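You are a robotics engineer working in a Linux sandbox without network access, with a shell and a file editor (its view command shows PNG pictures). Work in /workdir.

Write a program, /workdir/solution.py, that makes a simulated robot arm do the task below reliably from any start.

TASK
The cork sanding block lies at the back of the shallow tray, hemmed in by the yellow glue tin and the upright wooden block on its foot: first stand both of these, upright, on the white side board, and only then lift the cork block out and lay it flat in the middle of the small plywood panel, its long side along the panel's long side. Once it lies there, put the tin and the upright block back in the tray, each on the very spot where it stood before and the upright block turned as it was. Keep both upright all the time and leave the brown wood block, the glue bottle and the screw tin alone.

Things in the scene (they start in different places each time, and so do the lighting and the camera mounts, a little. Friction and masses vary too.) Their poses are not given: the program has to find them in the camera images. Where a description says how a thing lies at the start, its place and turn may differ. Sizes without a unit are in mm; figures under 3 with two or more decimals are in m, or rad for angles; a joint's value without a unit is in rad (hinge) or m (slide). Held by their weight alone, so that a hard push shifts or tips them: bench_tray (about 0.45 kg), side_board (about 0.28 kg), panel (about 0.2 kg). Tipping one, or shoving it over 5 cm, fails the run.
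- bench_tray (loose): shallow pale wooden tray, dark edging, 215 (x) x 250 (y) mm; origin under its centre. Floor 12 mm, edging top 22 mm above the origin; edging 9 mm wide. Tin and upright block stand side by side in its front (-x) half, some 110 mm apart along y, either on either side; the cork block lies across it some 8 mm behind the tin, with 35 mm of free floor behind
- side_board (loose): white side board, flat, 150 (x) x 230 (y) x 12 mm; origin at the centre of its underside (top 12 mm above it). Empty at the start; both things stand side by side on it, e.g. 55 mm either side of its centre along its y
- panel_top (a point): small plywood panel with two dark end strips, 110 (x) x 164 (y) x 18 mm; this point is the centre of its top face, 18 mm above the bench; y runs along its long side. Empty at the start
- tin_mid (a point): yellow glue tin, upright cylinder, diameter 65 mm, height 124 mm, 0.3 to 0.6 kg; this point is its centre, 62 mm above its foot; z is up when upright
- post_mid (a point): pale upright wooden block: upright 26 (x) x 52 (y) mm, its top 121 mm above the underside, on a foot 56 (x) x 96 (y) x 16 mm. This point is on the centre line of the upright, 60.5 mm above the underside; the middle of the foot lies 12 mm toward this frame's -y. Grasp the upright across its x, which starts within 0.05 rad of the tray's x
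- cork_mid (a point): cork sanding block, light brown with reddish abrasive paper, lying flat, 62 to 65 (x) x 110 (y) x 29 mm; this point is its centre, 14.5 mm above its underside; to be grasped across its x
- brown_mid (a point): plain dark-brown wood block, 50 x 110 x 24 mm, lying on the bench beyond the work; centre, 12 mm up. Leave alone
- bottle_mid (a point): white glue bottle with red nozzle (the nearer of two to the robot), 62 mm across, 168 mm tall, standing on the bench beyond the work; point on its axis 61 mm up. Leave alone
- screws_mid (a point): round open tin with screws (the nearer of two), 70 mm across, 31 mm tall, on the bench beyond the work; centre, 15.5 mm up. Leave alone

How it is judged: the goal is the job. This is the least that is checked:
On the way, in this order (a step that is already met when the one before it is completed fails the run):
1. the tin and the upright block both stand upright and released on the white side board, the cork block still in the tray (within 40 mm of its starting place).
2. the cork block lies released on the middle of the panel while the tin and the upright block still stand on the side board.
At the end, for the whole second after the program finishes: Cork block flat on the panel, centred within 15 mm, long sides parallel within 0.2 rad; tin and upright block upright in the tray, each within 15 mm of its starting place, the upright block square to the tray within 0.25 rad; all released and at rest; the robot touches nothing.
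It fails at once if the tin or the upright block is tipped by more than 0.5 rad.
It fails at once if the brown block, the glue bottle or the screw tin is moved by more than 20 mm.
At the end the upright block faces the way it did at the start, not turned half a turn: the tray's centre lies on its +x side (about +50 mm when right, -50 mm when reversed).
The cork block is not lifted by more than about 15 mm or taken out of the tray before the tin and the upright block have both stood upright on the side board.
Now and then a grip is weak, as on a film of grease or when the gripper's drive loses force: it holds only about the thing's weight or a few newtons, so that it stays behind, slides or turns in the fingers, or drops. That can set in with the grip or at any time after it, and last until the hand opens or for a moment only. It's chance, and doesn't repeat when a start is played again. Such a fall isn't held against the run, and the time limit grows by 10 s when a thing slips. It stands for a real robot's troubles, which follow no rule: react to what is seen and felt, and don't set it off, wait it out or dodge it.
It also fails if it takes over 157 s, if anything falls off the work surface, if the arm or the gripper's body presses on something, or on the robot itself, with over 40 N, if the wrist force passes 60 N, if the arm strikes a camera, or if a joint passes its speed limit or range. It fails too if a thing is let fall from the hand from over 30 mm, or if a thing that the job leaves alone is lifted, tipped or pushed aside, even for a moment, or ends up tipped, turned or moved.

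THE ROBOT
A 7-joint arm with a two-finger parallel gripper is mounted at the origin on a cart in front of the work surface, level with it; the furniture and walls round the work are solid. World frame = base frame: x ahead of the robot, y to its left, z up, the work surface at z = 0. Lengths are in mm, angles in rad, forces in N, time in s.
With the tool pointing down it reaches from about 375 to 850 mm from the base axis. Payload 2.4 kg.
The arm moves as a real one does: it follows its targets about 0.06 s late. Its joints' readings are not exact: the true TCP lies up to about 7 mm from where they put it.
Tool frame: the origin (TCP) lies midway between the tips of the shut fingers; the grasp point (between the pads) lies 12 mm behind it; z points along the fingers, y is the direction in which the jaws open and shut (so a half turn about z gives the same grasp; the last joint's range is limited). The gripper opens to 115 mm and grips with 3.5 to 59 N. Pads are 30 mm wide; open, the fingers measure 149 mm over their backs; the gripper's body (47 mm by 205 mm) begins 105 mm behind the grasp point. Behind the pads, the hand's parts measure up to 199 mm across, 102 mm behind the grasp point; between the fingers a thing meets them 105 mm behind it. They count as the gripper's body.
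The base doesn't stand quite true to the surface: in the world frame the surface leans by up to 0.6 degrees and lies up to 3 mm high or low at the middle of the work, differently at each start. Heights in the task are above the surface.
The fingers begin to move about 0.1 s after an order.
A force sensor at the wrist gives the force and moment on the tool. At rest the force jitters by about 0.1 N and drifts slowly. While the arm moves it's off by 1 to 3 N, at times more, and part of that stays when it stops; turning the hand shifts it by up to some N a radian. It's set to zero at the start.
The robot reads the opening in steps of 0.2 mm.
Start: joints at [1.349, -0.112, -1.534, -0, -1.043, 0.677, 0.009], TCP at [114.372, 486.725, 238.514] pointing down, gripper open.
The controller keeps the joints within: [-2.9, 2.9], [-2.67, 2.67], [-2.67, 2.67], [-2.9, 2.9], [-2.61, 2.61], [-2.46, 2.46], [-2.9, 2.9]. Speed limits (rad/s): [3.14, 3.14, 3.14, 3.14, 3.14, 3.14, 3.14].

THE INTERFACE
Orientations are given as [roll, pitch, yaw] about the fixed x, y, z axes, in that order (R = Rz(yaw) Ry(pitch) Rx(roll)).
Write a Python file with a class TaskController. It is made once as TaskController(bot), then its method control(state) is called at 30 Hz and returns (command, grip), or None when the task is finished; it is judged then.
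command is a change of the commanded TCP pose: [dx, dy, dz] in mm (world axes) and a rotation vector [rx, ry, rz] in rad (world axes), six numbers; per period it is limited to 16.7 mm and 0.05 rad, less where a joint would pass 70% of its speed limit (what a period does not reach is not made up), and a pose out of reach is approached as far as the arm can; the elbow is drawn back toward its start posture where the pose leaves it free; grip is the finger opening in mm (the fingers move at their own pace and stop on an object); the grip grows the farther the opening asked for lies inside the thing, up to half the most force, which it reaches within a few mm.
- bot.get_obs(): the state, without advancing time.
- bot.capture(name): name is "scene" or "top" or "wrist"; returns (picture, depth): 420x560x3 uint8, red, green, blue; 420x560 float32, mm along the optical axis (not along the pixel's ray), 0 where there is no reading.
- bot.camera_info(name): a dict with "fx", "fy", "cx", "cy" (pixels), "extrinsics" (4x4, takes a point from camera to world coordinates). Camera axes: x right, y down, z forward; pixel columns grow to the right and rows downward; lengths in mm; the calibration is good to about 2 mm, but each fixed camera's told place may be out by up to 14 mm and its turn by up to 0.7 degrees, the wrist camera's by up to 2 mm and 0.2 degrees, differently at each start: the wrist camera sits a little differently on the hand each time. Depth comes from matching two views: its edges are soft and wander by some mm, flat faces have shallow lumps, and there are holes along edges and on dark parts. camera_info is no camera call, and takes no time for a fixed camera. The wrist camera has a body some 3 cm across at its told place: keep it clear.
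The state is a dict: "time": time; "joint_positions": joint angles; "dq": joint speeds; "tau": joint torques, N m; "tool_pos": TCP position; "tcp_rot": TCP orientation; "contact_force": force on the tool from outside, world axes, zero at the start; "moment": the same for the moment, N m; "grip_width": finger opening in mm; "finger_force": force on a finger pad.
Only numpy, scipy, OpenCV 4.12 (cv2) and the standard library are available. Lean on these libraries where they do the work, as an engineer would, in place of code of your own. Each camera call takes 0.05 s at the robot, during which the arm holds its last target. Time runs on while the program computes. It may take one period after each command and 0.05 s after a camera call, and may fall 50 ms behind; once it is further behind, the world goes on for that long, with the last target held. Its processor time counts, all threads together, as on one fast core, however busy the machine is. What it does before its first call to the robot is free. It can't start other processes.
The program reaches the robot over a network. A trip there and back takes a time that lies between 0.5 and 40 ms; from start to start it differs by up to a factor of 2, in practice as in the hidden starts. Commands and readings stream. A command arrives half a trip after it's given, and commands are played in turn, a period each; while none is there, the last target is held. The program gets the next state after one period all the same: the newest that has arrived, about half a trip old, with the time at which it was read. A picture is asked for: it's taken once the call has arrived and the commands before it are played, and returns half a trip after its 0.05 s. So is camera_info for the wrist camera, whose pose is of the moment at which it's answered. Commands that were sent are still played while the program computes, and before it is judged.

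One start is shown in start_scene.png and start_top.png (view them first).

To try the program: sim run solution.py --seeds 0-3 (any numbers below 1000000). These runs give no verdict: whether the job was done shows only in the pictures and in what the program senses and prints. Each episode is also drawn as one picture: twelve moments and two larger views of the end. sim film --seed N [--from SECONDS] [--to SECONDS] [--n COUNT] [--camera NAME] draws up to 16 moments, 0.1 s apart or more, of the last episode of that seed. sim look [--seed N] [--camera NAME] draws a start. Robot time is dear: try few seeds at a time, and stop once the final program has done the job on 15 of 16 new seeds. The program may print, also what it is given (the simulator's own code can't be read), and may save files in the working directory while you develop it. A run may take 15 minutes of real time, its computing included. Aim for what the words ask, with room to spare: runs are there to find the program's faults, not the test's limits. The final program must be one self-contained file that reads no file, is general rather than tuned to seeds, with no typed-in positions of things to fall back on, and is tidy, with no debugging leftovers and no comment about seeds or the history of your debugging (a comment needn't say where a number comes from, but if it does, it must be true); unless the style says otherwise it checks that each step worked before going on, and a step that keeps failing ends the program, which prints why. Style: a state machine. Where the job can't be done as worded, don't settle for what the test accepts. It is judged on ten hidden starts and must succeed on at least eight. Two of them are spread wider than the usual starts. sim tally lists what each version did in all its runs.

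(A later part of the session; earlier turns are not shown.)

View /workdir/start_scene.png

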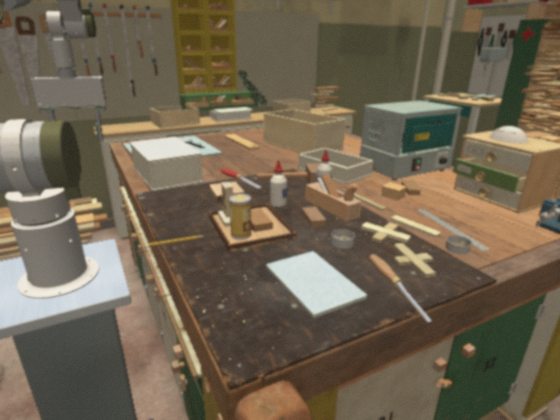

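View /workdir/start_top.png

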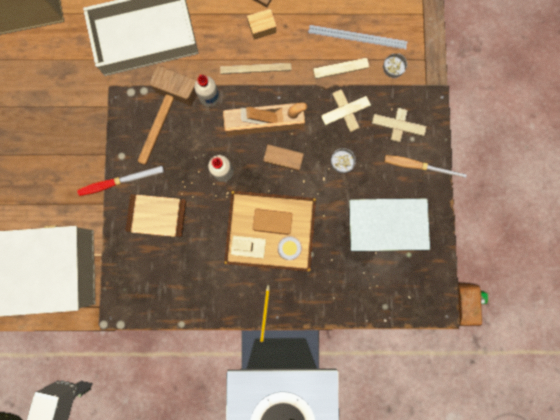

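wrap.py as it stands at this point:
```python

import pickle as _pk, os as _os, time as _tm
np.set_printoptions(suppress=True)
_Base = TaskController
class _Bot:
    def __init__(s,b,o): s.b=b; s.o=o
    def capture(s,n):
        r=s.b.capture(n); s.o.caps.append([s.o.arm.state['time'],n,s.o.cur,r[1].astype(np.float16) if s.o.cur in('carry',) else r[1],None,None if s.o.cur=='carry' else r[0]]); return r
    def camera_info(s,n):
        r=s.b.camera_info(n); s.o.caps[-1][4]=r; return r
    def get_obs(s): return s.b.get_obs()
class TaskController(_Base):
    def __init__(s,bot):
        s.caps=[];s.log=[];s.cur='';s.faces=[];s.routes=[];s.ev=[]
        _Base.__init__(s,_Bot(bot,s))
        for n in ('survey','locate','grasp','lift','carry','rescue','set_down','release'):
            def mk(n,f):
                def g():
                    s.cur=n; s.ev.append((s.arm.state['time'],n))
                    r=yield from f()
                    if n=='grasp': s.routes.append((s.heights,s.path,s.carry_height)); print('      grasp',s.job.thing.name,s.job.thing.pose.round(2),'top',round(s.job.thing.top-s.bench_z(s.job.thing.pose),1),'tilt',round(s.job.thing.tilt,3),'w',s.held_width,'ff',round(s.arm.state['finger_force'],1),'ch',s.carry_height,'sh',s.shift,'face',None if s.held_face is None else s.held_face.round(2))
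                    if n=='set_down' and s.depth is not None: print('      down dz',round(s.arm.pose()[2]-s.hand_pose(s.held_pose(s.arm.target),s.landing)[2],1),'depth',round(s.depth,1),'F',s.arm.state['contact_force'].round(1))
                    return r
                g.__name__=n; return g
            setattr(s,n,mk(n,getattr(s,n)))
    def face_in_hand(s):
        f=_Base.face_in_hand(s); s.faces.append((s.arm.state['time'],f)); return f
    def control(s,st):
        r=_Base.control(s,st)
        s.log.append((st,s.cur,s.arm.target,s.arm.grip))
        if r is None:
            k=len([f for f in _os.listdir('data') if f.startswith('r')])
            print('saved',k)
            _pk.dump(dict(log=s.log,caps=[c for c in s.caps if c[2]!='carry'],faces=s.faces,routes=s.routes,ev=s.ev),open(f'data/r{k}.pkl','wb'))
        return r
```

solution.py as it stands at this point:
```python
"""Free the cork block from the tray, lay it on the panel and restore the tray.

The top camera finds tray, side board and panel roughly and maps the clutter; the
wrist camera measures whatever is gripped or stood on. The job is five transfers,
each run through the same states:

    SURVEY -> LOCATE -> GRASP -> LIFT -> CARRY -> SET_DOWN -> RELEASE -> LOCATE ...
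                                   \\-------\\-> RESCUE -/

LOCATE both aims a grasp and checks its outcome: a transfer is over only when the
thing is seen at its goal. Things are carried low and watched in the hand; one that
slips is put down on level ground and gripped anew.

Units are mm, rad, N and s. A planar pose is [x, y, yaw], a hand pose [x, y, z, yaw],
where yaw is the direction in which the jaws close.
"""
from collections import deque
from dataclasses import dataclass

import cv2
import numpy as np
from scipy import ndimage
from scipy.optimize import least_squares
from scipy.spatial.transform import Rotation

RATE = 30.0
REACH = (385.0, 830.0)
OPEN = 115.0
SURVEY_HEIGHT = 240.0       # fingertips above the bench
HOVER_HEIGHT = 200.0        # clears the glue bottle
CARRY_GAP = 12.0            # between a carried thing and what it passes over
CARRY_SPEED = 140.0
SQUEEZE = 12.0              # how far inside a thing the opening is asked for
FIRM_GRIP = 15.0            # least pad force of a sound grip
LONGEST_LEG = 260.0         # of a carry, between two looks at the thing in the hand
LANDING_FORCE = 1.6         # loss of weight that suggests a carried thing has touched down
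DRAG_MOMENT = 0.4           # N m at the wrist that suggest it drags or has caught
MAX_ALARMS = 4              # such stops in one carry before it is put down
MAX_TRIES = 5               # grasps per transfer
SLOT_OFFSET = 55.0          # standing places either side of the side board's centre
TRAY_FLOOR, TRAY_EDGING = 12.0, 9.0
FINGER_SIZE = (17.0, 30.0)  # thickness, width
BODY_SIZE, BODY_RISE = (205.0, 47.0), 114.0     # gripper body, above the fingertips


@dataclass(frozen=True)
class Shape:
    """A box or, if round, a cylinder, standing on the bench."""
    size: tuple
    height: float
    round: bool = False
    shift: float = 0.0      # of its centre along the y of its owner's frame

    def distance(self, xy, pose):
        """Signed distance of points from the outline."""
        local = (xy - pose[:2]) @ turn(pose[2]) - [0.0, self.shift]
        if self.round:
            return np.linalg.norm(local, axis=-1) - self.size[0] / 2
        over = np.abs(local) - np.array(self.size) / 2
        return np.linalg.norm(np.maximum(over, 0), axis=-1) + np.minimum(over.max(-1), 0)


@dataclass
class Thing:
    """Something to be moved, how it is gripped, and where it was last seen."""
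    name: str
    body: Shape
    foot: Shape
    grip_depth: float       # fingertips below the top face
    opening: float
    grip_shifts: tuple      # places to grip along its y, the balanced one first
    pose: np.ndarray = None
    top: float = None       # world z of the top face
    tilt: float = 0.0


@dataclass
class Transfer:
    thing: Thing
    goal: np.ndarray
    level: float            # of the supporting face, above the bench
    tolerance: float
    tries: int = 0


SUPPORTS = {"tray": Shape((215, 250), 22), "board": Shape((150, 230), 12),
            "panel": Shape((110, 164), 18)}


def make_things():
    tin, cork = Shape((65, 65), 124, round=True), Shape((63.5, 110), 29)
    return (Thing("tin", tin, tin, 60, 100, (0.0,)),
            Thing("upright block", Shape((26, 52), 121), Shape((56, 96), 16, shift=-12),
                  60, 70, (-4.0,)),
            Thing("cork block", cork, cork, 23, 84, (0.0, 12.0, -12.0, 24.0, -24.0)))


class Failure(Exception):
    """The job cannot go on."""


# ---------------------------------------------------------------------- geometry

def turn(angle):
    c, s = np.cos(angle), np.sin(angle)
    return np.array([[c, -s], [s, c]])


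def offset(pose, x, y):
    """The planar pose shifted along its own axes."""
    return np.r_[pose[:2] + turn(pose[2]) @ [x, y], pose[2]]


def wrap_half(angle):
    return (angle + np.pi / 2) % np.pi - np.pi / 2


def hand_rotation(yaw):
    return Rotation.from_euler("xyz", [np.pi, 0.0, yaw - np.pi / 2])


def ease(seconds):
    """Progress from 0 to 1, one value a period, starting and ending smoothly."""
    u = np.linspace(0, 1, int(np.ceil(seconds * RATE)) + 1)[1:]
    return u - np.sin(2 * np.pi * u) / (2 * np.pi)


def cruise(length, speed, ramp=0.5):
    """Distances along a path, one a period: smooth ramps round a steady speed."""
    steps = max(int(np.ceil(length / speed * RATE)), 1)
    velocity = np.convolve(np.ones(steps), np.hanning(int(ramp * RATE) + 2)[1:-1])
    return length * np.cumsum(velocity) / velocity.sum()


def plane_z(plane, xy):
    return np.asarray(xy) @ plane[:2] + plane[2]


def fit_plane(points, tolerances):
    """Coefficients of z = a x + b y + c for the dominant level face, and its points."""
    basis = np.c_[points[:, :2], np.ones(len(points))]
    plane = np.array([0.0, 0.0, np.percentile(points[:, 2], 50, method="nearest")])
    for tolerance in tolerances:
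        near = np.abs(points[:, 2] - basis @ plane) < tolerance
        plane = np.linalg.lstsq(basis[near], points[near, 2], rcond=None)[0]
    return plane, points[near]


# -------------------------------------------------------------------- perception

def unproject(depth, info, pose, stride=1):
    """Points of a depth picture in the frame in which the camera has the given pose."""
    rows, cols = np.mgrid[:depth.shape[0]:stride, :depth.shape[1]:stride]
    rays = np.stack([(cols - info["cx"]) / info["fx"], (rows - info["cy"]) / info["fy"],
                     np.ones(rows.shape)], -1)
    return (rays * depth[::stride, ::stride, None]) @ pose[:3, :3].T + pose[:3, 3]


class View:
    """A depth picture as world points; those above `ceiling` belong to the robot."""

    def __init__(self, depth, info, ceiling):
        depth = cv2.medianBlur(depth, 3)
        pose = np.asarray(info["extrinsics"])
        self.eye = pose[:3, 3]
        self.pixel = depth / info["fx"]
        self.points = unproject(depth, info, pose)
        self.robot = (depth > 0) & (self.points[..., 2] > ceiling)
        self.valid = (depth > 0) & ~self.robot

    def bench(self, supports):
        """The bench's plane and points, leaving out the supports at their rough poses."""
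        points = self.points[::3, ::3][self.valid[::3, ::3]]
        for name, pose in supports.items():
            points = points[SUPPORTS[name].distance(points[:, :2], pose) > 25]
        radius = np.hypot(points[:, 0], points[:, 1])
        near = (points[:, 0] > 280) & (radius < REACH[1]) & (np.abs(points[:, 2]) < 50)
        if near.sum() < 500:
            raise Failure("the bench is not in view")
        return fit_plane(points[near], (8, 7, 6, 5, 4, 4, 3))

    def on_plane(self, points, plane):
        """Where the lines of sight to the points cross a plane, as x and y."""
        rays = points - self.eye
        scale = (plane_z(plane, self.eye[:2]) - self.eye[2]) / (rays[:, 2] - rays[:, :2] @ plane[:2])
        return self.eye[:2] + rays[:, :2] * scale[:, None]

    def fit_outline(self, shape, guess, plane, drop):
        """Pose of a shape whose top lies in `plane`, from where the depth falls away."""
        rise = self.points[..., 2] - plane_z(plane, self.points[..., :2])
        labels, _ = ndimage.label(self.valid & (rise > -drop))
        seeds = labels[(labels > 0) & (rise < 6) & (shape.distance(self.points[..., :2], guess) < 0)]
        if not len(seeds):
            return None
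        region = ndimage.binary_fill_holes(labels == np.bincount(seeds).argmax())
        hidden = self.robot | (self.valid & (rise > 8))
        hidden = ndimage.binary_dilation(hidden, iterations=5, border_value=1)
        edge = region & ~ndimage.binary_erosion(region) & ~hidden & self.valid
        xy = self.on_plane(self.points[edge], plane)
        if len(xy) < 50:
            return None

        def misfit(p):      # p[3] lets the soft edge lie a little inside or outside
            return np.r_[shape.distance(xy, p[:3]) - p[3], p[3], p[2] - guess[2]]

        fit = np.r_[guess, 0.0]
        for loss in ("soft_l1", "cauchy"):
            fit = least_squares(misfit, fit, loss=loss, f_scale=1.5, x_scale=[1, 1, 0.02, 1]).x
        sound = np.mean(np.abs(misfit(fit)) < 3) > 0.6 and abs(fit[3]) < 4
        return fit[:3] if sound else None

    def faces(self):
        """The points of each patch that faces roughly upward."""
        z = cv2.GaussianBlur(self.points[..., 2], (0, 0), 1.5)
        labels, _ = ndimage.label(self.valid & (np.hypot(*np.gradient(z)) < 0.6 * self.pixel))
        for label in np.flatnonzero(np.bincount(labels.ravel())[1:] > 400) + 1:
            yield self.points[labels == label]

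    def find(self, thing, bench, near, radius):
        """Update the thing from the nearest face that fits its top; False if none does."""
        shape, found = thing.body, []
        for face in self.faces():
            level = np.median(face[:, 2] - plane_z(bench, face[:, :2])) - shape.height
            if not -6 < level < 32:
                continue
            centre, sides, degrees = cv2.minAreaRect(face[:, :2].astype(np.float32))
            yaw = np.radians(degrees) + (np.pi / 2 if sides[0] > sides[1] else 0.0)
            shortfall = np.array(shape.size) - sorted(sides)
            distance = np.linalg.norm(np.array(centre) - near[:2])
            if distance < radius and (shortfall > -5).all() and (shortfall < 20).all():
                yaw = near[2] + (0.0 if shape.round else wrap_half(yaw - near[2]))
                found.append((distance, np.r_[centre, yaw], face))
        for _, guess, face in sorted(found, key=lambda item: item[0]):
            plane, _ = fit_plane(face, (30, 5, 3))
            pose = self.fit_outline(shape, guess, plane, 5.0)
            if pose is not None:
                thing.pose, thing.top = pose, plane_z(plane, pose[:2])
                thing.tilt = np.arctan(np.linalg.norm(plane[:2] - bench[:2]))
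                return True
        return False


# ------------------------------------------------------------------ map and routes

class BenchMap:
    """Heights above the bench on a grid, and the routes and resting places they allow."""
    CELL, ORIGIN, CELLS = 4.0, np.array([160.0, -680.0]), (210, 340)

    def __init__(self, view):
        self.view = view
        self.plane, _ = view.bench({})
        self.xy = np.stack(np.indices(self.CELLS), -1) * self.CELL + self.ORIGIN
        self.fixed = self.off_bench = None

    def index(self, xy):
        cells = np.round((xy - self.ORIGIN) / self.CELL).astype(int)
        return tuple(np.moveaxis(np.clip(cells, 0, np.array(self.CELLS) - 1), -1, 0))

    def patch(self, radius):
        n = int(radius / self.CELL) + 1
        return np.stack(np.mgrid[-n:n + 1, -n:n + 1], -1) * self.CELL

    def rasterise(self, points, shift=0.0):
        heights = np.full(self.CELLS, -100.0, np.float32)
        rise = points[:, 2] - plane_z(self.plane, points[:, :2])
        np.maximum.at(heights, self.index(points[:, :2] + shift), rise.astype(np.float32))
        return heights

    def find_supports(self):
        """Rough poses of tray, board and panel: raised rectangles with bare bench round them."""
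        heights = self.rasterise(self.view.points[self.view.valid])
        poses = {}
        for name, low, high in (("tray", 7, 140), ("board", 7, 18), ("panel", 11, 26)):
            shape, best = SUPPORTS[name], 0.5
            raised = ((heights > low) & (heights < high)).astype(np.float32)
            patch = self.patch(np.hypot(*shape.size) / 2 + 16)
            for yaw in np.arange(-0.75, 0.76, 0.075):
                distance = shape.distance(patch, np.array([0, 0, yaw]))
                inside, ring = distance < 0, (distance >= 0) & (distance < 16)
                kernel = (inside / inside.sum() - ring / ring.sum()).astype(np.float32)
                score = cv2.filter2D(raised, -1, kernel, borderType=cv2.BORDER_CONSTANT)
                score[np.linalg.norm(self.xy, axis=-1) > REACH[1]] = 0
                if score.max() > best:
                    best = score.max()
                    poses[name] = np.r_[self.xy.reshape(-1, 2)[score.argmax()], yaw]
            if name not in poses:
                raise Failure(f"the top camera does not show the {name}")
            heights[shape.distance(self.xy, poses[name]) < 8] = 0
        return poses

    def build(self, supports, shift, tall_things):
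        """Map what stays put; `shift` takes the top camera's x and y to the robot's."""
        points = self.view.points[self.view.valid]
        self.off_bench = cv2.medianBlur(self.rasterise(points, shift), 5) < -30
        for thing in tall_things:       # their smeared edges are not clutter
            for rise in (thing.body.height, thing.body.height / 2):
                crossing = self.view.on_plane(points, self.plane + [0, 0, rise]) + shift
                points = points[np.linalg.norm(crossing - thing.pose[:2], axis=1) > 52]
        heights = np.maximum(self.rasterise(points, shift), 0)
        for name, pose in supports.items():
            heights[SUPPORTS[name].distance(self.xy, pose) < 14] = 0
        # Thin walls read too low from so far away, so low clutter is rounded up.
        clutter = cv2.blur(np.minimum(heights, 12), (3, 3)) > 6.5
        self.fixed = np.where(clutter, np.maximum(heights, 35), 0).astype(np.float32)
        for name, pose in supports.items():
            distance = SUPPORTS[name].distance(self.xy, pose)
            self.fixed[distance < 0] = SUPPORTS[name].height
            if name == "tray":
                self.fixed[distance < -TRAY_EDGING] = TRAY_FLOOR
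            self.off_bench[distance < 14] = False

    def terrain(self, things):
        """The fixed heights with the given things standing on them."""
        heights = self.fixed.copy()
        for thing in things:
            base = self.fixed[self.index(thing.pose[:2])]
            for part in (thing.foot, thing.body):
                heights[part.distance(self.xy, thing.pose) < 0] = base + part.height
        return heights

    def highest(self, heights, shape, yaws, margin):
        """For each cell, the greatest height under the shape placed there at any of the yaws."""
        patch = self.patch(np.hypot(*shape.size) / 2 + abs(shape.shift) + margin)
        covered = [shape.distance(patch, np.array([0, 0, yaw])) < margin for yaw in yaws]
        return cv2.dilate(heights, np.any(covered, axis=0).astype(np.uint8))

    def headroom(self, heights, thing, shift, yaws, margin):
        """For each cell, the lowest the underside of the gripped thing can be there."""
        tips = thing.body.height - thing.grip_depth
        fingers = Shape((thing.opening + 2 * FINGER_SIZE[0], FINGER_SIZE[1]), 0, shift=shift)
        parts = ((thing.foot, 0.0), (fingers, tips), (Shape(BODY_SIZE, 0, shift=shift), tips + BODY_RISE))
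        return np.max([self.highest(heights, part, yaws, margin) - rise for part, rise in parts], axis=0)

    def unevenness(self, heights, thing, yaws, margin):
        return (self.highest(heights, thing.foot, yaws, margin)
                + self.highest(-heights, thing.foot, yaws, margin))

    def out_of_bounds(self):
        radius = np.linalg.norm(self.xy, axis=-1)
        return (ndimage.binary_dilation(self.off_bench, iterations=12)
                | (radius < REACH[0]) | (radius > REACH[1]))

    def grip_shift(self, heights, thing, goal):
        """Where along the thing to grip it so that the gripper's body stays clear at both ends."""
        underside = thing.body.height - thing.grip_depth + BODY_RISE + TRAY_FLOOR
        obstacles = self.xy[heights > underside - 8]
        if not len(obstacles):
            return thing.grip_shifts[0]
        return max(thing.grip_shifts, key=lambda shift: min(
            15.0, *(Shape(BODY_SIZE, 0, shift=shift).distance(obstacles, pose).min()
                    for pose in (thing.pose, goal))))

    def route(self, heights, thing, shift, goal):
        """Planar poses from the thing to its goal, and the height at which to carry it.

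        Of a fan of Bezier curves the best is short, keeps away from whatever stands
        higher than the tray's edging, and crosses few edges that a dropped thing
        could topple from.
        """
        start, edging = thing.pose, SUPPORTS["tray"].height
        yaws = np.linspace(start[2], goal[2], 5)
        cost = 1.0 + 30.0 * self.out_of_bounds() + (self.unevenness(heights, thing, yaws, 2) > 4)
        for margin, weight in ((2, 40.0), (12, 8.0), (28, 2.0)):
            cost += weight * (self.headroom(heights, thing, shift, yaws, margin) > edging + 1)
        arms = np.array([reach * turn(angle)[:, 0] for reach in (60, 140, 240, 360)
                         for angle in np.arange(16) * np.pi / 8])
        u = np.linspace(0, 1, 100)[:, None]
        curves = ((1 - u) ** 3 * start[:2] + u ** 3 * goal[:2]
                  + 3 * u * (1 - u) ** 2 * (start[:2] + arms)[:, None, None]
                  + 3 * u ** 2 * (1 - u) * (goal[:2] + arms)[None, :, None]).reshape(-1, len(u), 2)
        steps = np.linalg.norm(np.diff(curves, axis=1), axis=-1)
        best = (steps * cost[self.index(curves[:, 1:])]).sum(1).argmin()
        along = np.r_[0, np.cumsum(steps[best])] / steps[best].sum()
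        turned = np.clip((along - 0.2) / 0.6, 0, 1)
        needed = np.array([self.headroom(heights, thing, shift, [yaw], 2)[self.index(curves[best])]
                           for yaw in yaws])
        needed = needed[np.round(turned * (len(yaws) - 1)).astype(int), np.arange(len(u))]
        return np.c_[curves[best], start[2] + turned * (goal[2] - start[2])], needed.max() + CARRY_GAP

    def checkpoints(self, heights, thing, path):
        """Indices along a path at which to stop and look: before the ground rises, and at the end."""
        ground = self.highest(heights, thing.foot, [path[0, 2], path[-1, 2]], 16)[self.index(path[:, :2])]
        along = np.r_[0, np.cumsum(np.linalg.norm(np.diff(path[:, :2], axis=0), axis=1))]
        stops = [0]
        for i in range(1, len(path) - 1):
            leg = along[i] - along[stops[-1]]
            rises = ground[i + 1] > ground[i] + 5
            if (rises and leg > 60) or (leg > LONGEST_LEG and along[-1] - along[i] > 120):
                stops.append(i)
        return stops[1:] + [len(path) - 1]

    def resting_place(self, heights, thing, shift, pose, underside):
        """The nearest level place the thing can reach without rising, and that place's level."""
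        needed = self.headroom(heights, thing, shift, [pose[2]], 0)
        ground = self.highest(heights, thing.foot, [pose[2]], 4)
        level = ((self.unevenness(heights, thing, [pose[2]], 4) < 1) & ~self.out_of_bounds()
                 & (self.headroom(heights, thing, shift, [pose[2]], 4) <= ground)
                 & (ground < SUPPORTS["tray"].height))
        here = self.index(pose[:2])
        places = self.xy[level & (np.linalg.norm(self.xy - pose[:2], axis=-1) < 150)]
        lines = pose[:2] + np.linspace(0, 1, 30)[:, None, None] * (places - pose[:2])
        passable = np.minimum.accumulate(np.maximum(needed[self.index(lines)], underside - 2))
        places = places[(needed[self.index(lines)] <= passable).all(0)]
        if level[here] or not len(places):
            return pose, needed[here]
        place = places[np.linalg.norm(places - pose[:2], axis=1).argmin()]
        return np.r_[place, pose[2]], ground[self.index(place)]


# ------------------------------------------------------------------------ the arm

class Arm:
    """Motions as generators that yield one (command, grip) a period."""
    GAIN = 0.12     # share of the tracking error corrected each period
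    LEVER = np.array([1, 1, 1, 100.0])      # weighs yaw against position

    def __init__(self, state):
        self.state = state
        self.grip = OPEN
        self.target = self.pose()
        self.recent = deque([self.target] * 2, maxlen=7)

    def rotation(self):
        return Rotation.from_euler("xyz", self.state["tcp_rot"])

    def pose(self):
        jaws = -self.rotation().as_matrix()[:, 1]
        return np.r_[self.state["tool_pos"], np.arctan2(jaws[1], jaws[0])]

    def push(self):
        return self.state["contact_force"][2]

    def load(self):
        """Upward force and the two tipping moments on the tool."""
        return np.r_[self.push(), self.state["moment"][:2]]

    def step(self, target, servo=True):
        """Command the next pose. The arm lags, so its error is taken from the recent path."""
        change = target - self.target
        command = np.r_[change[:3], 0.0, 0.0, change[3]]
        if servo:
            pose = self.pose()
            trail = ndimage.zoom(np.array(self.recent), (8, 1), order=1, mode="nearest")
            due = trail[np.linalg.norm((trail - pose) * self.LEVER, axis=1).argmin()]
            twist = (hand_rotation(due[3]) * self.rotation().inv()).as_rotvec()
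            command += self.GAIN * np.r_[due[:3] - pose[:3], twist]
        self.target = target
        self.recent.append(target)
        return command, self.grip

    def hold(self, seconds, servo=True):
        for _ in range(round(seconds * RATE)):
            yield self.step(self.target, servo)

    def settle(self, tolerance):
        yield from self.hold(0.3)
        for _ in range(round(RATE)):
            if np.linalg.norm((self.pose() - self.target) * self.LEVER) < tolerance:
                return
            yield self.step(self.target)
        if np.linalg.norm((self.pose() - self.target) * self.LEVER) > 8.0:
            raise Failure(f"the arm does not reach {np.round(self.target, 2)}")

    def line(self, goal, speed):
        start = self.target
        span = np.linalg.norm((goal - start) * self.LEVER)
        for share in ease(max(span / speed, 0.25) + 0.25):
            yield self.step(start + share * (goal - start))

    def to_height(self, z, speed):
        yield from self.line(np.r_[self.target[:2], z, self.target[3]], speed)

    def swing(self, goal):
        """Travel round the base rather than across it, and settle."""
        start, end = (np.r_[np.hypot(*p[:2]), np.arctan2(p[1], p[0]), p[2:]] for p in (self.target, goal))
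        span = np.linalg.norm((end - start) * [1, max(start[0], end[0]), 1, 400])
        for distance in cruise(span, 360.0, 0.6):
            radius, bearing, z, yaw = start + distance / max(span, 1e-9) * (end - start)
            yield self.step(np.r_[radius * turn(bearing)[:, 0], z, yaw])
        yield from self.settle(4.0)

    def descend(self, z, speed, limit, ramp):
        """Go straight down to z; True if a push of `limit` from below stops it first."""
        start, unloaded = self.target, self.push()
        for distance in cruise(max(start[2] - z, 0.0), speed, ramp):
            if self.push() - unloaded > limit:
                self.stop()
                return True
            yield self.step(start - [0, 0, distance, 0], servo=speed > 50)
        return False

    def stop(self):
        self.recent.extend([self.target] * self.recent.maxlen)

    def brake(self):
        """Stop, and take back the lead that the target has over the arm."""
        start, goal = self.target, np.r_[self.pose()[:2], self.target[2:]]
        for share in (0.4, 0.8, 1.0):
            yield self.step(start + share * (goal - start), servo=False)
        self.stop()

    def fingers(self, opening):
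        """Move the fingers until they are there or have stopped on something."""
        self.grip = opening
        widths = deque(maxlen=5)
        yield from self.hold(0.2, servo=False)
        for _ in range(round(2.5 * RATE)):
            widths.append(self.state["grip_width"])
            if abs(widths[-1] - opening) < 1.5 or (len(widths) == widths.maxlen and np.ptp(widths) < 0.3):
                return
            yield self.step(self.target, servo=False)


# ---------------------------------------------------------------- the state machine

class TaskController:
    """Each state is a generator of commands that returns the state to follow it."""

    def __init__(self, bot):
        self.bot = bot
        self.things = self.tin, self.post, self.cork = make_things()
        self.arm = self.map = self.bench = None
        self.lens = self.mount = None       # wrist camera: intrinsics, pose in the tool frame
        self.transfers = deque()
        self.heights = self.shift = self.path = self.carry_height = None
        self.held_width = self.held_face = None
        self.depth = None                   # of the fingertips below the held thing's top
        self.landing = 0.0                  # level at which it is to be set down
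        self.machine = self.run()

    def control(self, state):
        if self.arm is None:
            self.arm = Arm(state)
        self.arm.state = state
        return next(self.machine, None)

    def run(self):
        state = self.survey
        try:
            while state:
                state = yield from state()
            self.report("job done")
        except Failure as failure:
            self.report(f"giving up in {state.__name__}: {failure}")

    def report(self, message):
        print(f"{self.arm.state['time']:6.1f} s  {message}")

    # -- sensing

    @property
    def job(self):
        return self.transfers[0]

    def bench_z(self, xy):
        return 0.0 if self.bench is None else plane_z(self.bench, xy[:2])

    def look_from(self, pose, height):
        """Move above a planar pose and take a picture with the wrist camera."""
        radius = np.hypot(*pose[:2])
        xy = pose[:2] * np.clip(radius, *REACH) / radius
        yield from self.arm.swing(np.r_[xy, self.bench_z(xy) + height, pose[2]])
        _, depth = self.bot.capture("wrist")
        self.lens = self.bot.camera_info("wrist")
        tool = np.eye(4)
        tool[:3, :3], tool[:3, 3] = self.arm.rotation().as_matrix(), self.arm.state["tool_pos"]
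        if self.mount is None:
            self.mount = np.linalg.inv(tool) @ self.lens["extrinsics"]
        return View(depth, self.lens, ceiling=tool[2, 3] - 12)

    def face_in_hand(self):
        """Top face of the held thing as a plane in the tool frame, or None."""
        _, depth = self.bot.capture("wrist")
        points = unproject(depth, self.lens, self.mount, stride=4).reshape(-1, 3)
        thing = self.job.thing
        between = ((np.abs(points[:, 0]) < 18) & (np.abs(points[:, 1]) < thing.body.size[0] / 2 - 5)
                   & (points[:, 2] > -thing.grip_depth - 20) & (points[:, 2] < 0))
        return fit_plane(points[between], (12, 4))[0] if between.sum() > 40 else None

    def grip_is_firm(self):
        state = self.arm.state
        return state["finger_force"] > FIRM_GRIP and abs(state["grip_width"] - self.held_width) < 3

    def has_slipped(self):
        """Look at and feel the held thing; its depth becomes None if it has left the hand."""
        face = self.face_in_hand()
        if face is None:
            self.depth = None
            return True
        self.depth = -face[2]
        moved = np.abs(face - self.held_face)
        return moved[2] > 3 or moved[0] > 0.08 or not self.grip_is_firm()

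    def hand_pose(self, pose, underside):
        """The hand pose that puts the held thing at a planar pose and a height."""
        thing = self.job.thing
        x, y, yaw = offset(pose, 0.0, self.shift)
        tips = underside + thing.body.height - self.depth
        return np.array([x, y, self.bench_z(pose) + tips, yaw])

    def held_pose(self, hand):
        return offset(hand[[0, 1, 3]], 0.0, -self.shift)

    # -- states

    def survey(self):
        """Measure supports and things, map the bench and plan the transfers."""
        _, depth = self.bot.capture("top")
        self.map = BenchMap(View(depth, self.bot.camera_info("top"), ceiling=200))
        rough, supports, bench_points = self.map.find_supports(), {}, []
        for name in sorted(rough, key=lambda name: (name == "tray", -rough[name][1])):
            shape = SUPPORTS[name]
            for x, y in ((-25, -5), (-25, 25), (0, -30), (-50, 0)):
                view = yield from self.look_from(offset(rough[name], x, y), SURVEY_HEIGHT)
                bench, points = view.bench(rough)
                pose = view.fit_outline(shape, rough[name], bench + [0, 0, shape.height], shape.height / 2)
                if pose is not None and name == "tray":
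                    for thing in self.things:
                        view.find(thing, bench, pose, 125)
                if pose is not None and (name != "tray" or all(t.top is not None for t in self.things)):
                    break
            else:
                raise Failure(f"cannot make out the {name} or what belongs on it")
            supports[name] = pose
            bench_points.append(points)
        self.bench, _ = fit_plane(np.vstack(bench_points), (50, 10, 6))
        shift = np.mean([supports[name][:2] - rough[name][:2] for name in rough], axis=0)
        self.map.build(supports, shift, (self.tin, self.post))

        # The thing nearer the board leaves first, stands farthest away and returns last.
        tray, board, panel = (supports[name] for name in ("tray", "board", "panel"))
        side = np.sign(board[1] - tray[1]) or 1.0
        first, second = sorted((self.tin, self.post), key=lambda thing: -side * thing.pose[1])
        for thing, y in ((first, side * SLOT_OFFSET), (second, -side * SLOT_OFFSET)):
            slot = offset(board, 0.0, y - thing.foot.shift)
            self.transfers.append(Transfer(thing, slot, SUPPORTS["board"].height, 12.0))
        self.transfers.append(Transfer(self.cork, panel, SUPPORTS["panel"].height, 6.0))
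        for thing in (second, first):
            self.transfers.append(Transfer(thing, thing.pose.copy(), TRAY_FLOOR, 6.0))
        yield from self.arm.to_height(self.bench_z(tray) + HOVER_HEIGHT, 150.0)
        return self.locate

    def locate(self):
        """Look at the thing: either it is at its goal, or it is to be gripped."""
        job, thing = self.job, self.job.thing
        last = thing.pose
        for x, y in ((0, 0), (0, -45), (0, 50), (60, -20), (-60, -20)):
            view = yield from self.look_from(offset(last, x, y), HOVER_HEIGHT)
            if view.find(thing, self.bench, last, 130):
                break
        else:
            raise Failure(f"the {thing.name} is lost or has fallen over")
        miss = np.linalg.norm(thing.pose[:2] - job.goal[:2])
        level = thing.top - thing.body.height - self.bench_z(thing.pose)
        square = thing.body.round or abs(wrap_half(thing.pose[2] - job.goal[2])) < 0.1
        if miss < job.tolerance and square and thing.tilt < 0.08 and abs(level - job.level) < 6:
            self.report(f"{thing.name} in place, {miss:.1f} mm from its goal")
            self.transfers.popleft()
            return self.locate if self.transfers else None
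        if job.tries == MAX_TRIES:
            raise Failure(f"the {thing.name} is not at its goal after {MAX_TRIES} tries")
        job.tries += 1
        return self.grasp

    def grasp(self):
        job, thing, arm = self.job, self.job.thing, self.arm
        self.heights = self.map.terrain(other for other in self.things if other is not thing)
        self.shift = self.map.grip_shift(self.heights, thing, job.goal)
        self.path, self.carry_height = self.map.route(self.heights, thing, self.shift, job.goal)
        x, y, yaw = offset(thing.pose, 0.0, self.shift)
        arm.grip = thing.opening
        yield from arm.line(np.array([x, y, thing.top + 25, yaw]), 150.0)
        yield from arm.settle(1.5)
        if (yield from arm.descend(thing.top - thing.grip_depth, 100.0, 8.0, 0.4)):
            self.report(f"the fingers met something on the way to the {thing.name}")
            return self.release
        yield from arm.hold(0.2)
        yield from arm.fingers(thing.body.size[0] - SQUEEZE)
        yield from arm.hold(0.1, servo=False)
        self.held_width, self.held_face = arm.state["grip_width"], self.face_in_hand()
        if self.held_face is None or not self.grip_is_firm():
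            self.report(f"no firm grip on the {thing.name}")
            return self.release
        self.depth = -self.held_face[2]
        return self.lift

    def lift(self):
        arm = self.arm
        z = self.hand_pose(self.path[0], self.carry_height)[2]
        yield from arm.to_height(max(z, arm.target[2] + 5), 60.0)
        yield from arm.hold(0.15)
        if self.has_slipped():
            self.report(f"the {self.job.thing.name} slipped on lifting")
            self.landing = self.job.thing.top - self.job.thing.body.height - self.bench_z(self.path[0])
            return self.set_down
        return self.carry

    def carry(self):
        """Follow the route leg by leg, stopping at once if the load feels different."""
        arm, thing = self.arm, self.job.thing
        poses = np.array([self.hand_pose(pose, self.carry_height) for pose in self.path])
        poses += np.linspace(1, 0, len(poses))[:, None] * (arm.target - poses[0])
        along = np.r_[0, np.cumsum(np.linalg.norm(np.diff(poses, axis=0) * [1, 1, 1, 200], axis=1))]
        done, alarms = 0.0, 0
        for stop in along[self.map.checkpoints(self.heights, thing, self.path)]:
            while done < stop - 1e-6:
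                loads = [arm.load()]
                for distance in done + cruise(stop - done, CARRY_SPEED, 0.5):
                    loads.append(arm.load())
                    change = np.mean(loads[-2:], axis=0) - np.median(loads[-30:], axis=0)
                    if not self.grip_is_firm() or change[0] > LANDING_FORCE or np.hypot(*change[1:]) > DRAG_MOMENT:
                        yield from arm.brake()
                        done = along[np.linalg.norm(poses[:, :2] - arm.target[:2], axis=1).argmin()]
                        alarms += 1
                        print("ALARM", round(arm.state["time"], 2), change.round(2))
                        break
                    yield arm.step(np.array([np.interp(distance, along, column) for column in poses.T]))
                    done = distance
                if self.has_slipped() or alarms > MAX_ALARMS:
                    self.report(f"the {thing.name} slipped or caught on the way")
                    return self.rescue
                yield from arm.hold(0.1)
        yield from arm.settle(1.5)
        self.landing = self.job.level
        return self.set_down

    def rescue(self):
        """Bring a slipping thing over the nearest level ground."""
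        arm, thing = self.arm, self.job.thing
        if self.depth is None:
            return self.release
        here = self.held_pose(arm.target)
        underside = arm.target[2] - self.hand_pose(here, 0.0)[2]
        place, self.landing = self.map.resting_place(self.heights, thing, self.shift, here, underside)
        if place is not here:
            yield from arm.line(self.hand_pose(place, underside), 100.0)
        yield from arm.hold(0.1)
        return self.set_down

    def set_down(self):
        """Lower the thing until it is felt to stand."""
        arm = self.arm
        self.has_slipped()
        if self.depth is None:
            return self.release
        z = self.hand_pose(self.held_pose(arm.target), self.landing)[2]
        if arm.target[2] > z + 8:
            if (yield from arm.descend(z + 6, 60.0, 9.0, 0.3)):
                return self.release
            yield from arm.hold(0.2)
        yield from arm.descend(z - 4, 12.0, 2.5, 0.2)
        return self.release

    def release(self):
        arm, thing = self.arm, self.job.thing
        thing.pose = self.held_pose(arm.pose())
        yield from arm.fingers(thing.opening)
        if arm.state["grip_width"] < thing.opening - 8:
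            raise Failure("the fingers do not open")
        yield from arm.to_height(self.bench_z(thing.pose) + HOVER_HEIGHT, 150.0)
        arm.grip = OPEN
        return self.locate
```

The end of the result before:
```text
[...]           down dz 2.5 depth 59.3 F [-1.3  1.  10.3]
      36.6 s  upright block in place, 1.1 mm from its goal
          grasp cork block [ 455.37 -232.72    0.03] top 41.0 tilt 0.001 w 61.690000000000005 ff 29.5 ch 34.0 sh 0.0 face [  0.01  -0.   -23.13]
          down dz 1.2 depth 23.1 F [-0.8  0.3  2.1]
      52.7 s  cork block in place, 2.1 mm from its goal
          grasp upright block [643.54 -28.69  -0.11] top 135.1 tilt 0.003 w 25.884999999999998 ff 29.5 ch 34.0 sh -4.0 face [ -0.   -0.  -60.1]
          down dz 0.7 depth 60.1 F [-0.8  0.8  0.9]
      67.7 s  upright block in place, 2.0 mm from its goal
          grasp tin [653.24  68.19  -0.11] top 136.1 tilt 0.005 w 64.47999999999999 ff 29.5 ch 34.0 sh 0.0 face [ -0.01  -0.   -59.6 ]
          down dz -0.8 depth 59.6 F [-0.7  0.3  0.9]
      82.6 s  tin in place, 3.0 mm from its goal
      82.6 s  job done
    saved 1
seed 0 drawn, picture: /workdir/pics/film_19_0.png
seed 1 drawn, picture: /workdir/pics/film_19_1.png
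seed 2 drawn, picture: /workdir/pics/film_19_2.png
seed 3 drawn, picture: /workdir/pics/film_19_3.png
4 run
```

```bash
cd /workdir; python3 plot.py 3 8 54
```

View /workdir/m.png

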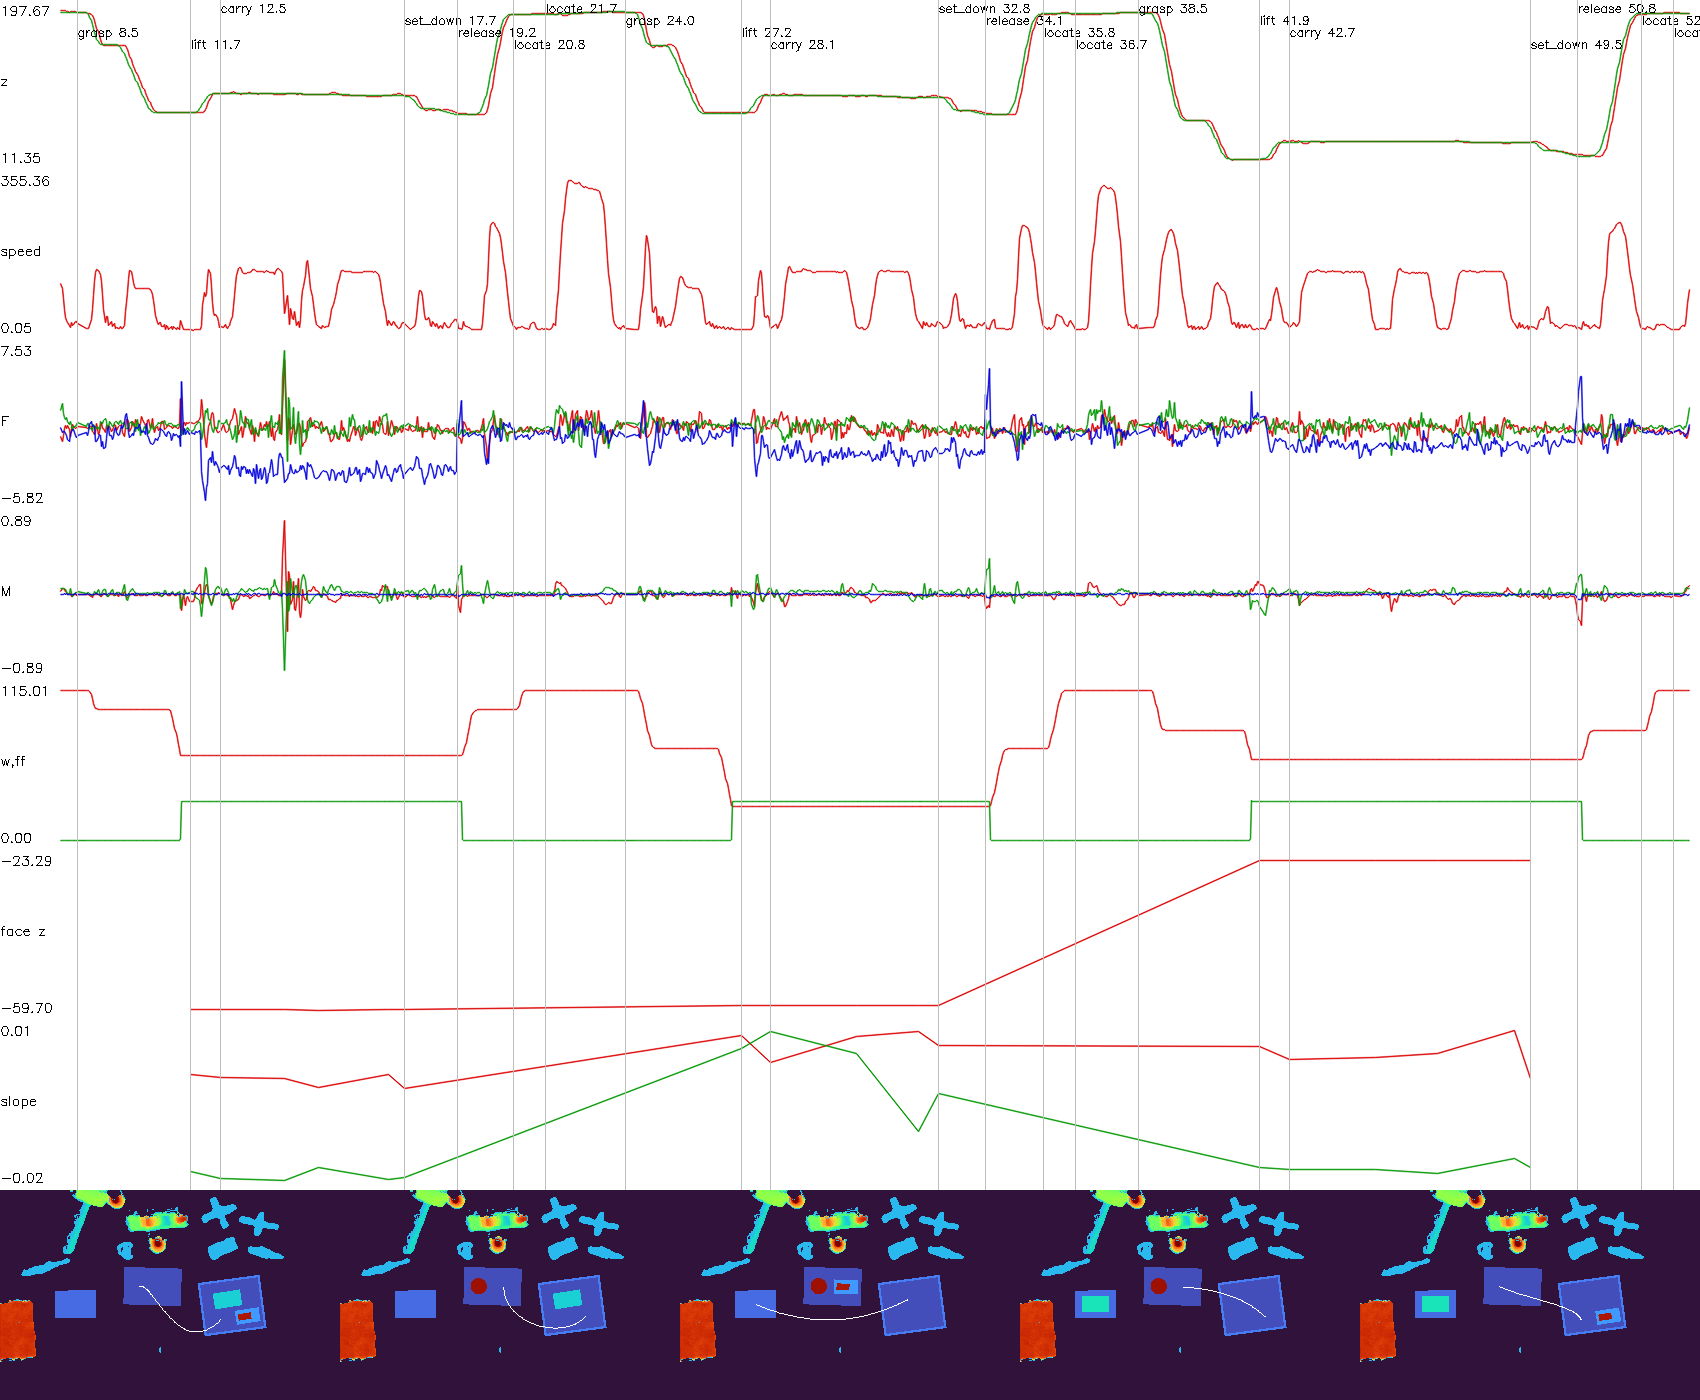

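```bash
cd /workdir; cat > st.py <<'E'
import pickle,numpy as np
for w in (1,2,3,4):
  mx=[];mm=[]
  for k in (1,2,3,4):
    L=pickle.load(open(f'data/r{k}.pkl','rb'))['log'];cur=[]
    for l in L:
        if l[1]=='carry': cur.append(np.r_[l[0]['contact_force'][2],l[0]['moment'][:2]])
        elif cur:
            c=np.array(cur);d=np.array([c[i-w:i].mean(0)-np.median(c[max(0,i-30):i],axis=0) for i in range(5,len(c))]);mx.append(d[:,0].max());mm.append(np.hypot(*d[:,1:].T).max());cur=[]
            if w==1: print(np.median(c[:,0]).round(1),end=' ')
  print('\n',w,np.round(mx,1),np.round(mm,2))
E
python3 st.py
python3 - <<'E'
s=open('solution.py').read()
def rep(a,b):
    global s
    assert s.count(a)==1,a
    s=s.replace(a,b)
def block(a,b,new):
    global s
    i=s.index(a);j=s.index(b,i);s=s[:i]+new+s[j:]
rep('''                thing.pose, thing.top = pose, plane_z(plane, pose[:2])
                thing.tilt = np.arctan(np.linalg.norm(plane[:2] - bench[:2]))
''','''                lean = plane[:2] - bench[:2]
                thing.top, thing.tilt = plane_z(plane, pose[:2]), np.arctan(np.linalg.norm(lean))
                thing.pose = pose + np.r_[lean * thing.grip_depth / 2, 0.0]
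''')
rep("    pose: np.ndarray = None\n","    pose: np.ndarray = None     # of its axis, half a grip depth below the top\n")
block("    def grip_shift(","    def route(",'''    def choose_grip(self, heights, thing, goal):
        """Where along the thing to grip, and the height above the bench that the fingertips must keep."""
        def floor(shift):
            x = (thing.opening + FINGER_SIZE[0]) / 2
            under = [Shape(FINGER_SIZE, 0).distance(self.xy, offset(thing.pose, side * x, shift)) < 1
                     for side in (-1, 1)]
            return heights[under[0] | under[1]].max()

        def headroom(shift, pose):
            return heights[Shape(BODY_SIZE, 0, shift=shift).distance(self.xy, pose) < 12].max() - BODY_RISE

        def needed(shift):
            return max(floor(shift), headroom(shift, thing.pose))

        tips = self.fixed[self.index(thing.pose[:2])] + thing.body.height - thing.grip_depth
        shift = min(thing.grip_shifts, key=lambda shift: max(needed(shift), headroom(shift, goal), tips - 3))
        return shift, needed(shift) + 3

''')
block("        self.shift = self.map.grip_shift","        return self.lift",'''        self.shift, floor = self.map.choose_grip(self.heights, thing, job.goal)
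        self.path, self.carry_height = self.map.route(self.heights, thing, self.shift, job.goal)
        tips = max(thing.top - thing.grip_depth, self.bench_z(thing.pose) + floor)
        if tips > thing.top - LEAST_DEPTH:
            raise Failure(f"there is no room to grip the {thing.name}")
        x, y, yaw = offset(thing.pose, 0.0, self.shift)
        arm.grip = thing.opening
        yield from arm.line(np.array([x, y, thing.top + 20 + 60 * thing.tilt, yaw]), 150.0)
        yield from arm.settle(1.5)
        self.empty_push = arm.steady_push()
        if (yield from arm.descend(tips, 75.0, 6.0, 0.4)):
            self.report(f"the fingers met something on the way to the {thing.name}")
            return self.release
        yield from arm.hold(0.2)
        yield from arm.fingers(thing.body.size[0] - SQUEEZE)
        yield from arm.hold(0.1, servo=False)
        self.held_width, self.held_face = arm.state["grip_width"], self.face_in_hand()
        if self.held_face is None or not self.grip_is_firm():
            self.report(f"no firm grip on the {thing.name}")
            return self.release
        self.depth = -self.held_face[2]
        self.lean = self.held_face[0] if abs(self.held_face[0]) > 0.05 else 0.0
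        self.shift -= self.lean * (thing.body.height - thing.grip_depth / 2)
''')
rep("SQUEEZE = 12.0 ","LEAST_DEPTH = 4.0           # of the fingertips below the top of a gripped thing\nSQUEEZE = 12.0 ")
rep('''        self.depth = None                   # of the fingertips below the held thing's top
''','''        self.depth = None                   # of the fingertips below the held thing's top
        self.lean = 0.0                     # of the held thing about the jaws' axis
        self.empty_push = 0.0               # upward force reading with nothing in the hand
''')
block("        if face is None:\n            self.depth = None","        moved =",'''        if face is None:
            self.depth = 0.0 if abs(self.arm.state["grip_width"] - self.held_width) < 3 else None
            return True
        self.depth, self.lean = -face[2], face[0]
''')
rep('''        tips = underside + thing.body.height - self.depth
''','''        droop = abs(self.lean) * thing.foot.size[1] / 2
        tips = underside + droop + thing.body.height - self.depth
''')
rep('''        self.recent = deque([self.target] * 2, maxlen=7)
''','''        self.recent = deque([self.target] * 2, maxlen=7)
        self.loads = deque(maxlen=30)       # upward force and the two tipping moments

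    def update(self, state):
        self.state = state
        self.loads.append(np.r_[state["contact_force"][2], state["moment"][:2]])
''')
block("    def push(self):","    def step(",'''    def steady_push(self):
        return np.median(np.array(self.loads)[-8:, 0])

    def load_change(self):
        """Sudden rise of the upward force, and size of the change in tipping moment."""
        loads = np.array(self.loads)
        change = loads[-3:].mean(0) - np.median(loads, axis=0)
        return change[0], np.hypot(*change[1:])

''')
rep("        self.arm.state = state\n","        self.arm.update(state)\n")
rep("start, unloaded = self.target, self.push()","start, unloaded = self.target, self.steady_push()")
rep('''            if self.push() - unloaded > limit:
                self.stop()
''','''            if self.loads[-1][0] - unloaded > limit:
                yield from self.brake([2])
''')
block("    def stop(self):","    def fingers(",'''    def brake(self, axes):
        """Stop, and take back the lead that the target has over the arm along the axes."""
        start, goal = self.target, self.target.copy()
        goal[axes] = self.pose()[axes]
        for share in (0.5, 1.0):
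            yield self.step(start + share * (goal - start), servo=False)
        self.recent.extend([goal] * self.recent.maxlen)

''')
block("        done, alarms = 0.0, 0","                        done = along",'''        landing_force = np.clip(0.55 * (self.empty_push - arm.steady_push()), *LANDING_FORCE)
        arm.forget_loads()
        done, alarms = 0.0, 0
        for stop in along[self.map.checkpoints(self.heights, thing, self.path)]:
            while done < stop - 1e-6:
                for distance in done + cruise(stop - done, CARRY_SPEED, 0.5):
                    push, moment = change = arm.load_change()
                    if not self.grip_is_firm() or push > landing_force or moment > DRAG_MOMENT:
                        yield from arm.brake([0, 1])
''')
rep("change.round(2))","np.round(change,2), round(landing_force,2))")
rep("    def load_change(self):",'''    def forget_loads(self):
        """Take the latest readings as the normal load."""
        self.loads = deque(list(self.loads)[-6:], maxlen=self.loads.maxlen)

    def load_change(self):''')
rep("LANDING_FORCE = 1.6         # loss of weight","LANDING_FORCE = (1.2, 2.2)  # bounds on the loss of weight")
rep("DRAG_MOMENT = 0.4 ","DRAG_MOMENT = 0.3 ")
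rep("                yield from arm.hold(0.1)\n        yield from arm.settle","                yield from arm.hold(0.15)\n        yield from arm.settle")
rep("yield from arm.hold(0.15)\n        if self.has","yield from arm.hold(0.25)\n        if self.has")
open('solution.py','w').write(s)
E
cat > inj.py <<'E'

_Log = TaskController
class TaskController(_Log):
    def __init__(s,bot):
        _Log.__init__(s,bot); s.plan=eval(open('inj.txt').read()); s.t0=None; s.on=None; s.used=set()
    def control(s,st):
        if s.on is not None and s.on[1]!='drive':
            st=dict(st,finger_force=29.5) if st['grip_width']>s.held_width-3 else st
        r=_Log.control(s,st)
        if r is None: return r
        i=5-len(s.transfers)
        if s.cur=='lift' and s.t0 is None: s.t0=st['time']
        if s.cur=='release': s.t0=s.on=None
        if s.t0 is not None and i in s.plan and i not in s.used and st['time']-s.t0>=s.plan[i][0]:
            s.used.add(i); s.on=(st['time'],s.plan[i][1]); print('   INJECT',round(st['time'],2),s.plan[i],s.cur,st['tool_pos'].round())
        if s.on is not None:
            dt=st['time']-s.on[0]; m=s.on[1]
            if m=='blip': g=s.held_width+.8 if dt<.13 else r[1]
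            elif m=='weak': g=s.held_width+.8 if dt<.25 else s.held_width-.2
            else: g=s.held_width+.8
            r=(r[0],g)
        return r
E
cat > goi.sh <<'E'
echo "$2" > inj.txt; cat solution.py wrap.py inj.py > devi.py; sim run devi.py --seeds $1
E
bash goi.sh 5-5 "{0:(2.6,'weak'),1:(2.6,'weak'),2:(2.2,'free'),3:(0,'free'),4:(1.7,'blip')}"
```

```text
-4.1 -2.4 -1.3 -2.1 -3.9 -4.1 -1.7 -0.9 -1.6 -3.9 -3.3 -1.8 -1.0 -1.7 -3.0 -4.7 -2.6 -1.6 -2.6 -4.7 
 1 [1.5 1.7 1.4 1.5 1.2 1.4 1.3 1.5 1.1 1.3 1.8 1.3 1.5 1.1 1.1 1.4 1.4 1.
 1.1 1.3] [0.26 0.17 0.11 0.2  0.17 0.31 0.14 0.17 0.23 0.19 1.31 0.13 0.21 0.21
 0.21 0.24 0.16 0.22 0.24 0.33]

 2 [1.4 1.6 1.4 1.2 1.1 1.1 0.8 1.  1.1 1.2 1.8 1.2 1.2 0.8 0.9 1.2 1.3 0.9
 1.  1.2] [0.24 0.15 0.11 0.19 0.16 0.28 0.1  0.17 0.18 0.17 0.91 0.12 0.17 0.2
 0.2  0.23 0.14 0.2  0.22 0.32]

 3 [1.  1.3 1.1 1.1 0.9 1.  0.7 0.8 0.9 1.1 1.6 1.1 1.1 0.7 0.8 1.1 1.1 0.8
 0.9 1.1] [0.2  0.13 0.09 0.18 0.16 0.24 0.1  0.14 0.16 0.16 0.61 0.11 0.16 0.17
 0.18 0.19 0.13 0.16 0.19 0.29]

 4 [0.9 1.  0.9 0.9 0.8 0.9 0.6 0.8 0.7 1.  1.5 0.9 1.  0.5 0.7 0.9 1.  0.7
 0.9 1. ] [0.17 0.12 0.09 0.14 0.15 0.2  0.1  0.13 0.14 0.15 0.46 0.11 0.13 0.14
 0.15 0.17 0.12 0.13 0.16 0.24]
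seed 5: stopped at 134.83 s: the program stopped with an error, or used up its computing time (134.83 s, 3.09 s of it while the program computed)
  peaks (forces smoothed over 0.04 s; joint_speed as a share of its limit): {'wrist_N': 16.78, 'joint_speed': 0.23}
  printed:
    Traceback (most recent call last):
      File "/workdir/devi.py", line 834, in control
        r=_Log.control(s,st)
      File "/workdir/devi.py", line 824, in control
        _pk.dump(dict(log=s.log,caps=[c for c in s.caps if c[2]!='carry'],faces=s.faces,routes=s.routes,ev=s.ev),open(f'data/r{k}.pkl','wb'))
        ~~~~~~~~^^^^^^^^^^^^^^^^^^^^^^^^^^^^^^^^^^^^^^^^^^^^^^^^^^^^^^^^^^^^^^^^^^^^^^^^^^^^^^^^^^^^^^^^^^^^^^^^^^^^^^^^^^^^^^^^^^^^^^^^^^^^^
    OSError: [Errno 27] File too large
          grasp upright block [455.81  87.7   -0.06] top 134.4 tilt 0.003 w 25.884999999999998 ff 29.5 ch 34.0 sh -4.0 face [ -0.    -0.01 -58.62]
       INJECT 15.76 (2.6, 'weak') carry [450. 263.  91.]
    ALARM 16.02 [1.5  0.02] 1.2
      16.0 s  the upright block slipped or caught on the way
          down dz 0.7 depth 36.5 F [-0.5 -3.4 17. ]
          grasp upright block [464.39 323.62  -0.11] top 134.6 tilt 0.008 w 25.884999999999998 ff 29.5 ch 24.0 sh -4.0 face [ -0.01  -0.   -57.5 ]
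          down dz 0.5 depth 57.6 F [-0.2 -0.9  5.1]
      29.8 s  upright block in place, 1.9 mm from its goal
          grasp tin [444.88 -36.35  -0.07] top 135.2 tilt 0.004 w 64.63499999999999 ff 29.5 ch 34.0 sh 0.0 face [ -0.    -0.01 -59.66]
    ALARM 37.49 [0.21 0.31] 2.2
    ALARM 37.78 [-0.16  0.31] 2.2
       INJECT 38.54 (2.6, 'weak') carry [430.   6.  92.]
    ALARM 38.81 [2.71 0.11] 2.2
      38.8 s  the tin slipped or caught on the way
          down dz 7.0 depth 45.9 F [-3.3  0.2 17.1]
          grasp tin [445.53  30.62  -0.07] top 138.8 tilt 0.164 w 70.835 ff 26.9 ch 34.0 sh 0.0 face [ -0.01  -0.15 -59.65]
      46.6 s  the tin slipped on lifting
          down dz -0.6 depth 57.4 F [-1.5 -0.4  1.5]
          grasp tin [438.58  31.28  -0.07] top 135.3 tilt 0.004 w 64.63499999999999 ff 29.5 ch 34.0 sh 0.0 face [ -0.01  -0.01 -59.12]
          down dz -0.9 depth 59.0 F [-1.8 -0.3  2.1]
      63.1 s  tin in place, 1.1 mm from its goal
          grasp cork block [526.85  -0.55  -0.05] top 41.9 tilt 0.003 w 61.690000000000005 ff 29.4 ch 34.0 sh 0.0 face [  0.    -0.01 -22.97]
    ALARM 70.38 [1.23 0.01] 1.2
       INJECT 70.84 (2.2, 'free') carry [520. -48.  32.]
    ALARM 71.34 [1.32 0.07] 1.2
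      71.3 s  the cork block slipped or caught on the way
          down dz -4.9 depth 3.6 F [-0.2 -0.3  0.1]
          grasp cork block [508.97 -79.19  -0.06] top 48.8 tilt 0.133 w 61.690000000000005 ff 29.4 ch 34.0 sh 2.13904030568589 face [ -0.12  -0.01 -22.95]
          down dz -0.2 depth 22.9 F [-1.1 -0.4  3.7]
      86.7 s  cork block in place, 2.8 mm from its goal
          grasp tin [455.96 325.81  -0.14] top 135.2 tilt 0.006 w 64.47999999999999 ff 29.5 ch 34.0 sh 0.0 face [ -0.02  -0.01 -58.81]
       INJECT 93.03 (0, 'free') lift [456. 326.  72.]
      94.0 s  the tin slipped on lifting
          down dz -0.5 depth 35.3 F [ 1.2 -0.6  1.2]
          grasp tin [454.88 325.13  -0.14] top 135.2 tilt 0.006 w 64.47999999999999 ff 29.5 ch 34.0 sh 0.0 face [ -0.01  -0.01 -59.08]
          down dz -0.8 depth 59.1 F [-1.4  0.1  3.2]
     110.7 s  tin in place, 0.5 mm from its goal
          grasp upright block [473.81 446.61  -0.13] top 133.0 tilt 0.008 w 25.884999999999998 ff 29.4 ch 34.0 sh -4.0 face [ -0.01   0.01 -62.02]
       INJECT 119.54 (1.7, 'blip') carry [473. 381.  90.]
    ALARM 119.88 [1.38 0.07] 1.2
     119.9 s  the upright block slipped or caught on the way
          down dz 0.6 depth 40.0 F [-0.3 -1.2  6.2]
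          grasp upright block [473.83 349.23  -0.12] top 134.2 tilt 0.004 w 25.884999999999998 ff 29.5 ch 34.0 sh -4.0 face [ -0.01  -0.   -58.97]
          down dz 1.0 depth 58.9 F [-0.7 -0.7  4.8]
     134.8 s  upright block in place, 1.0 mm from its goal
     134.8 s  job done
    saved 5
seed 5 drawn, picture: /workdir/pics/film_20_5.png
1 run
```

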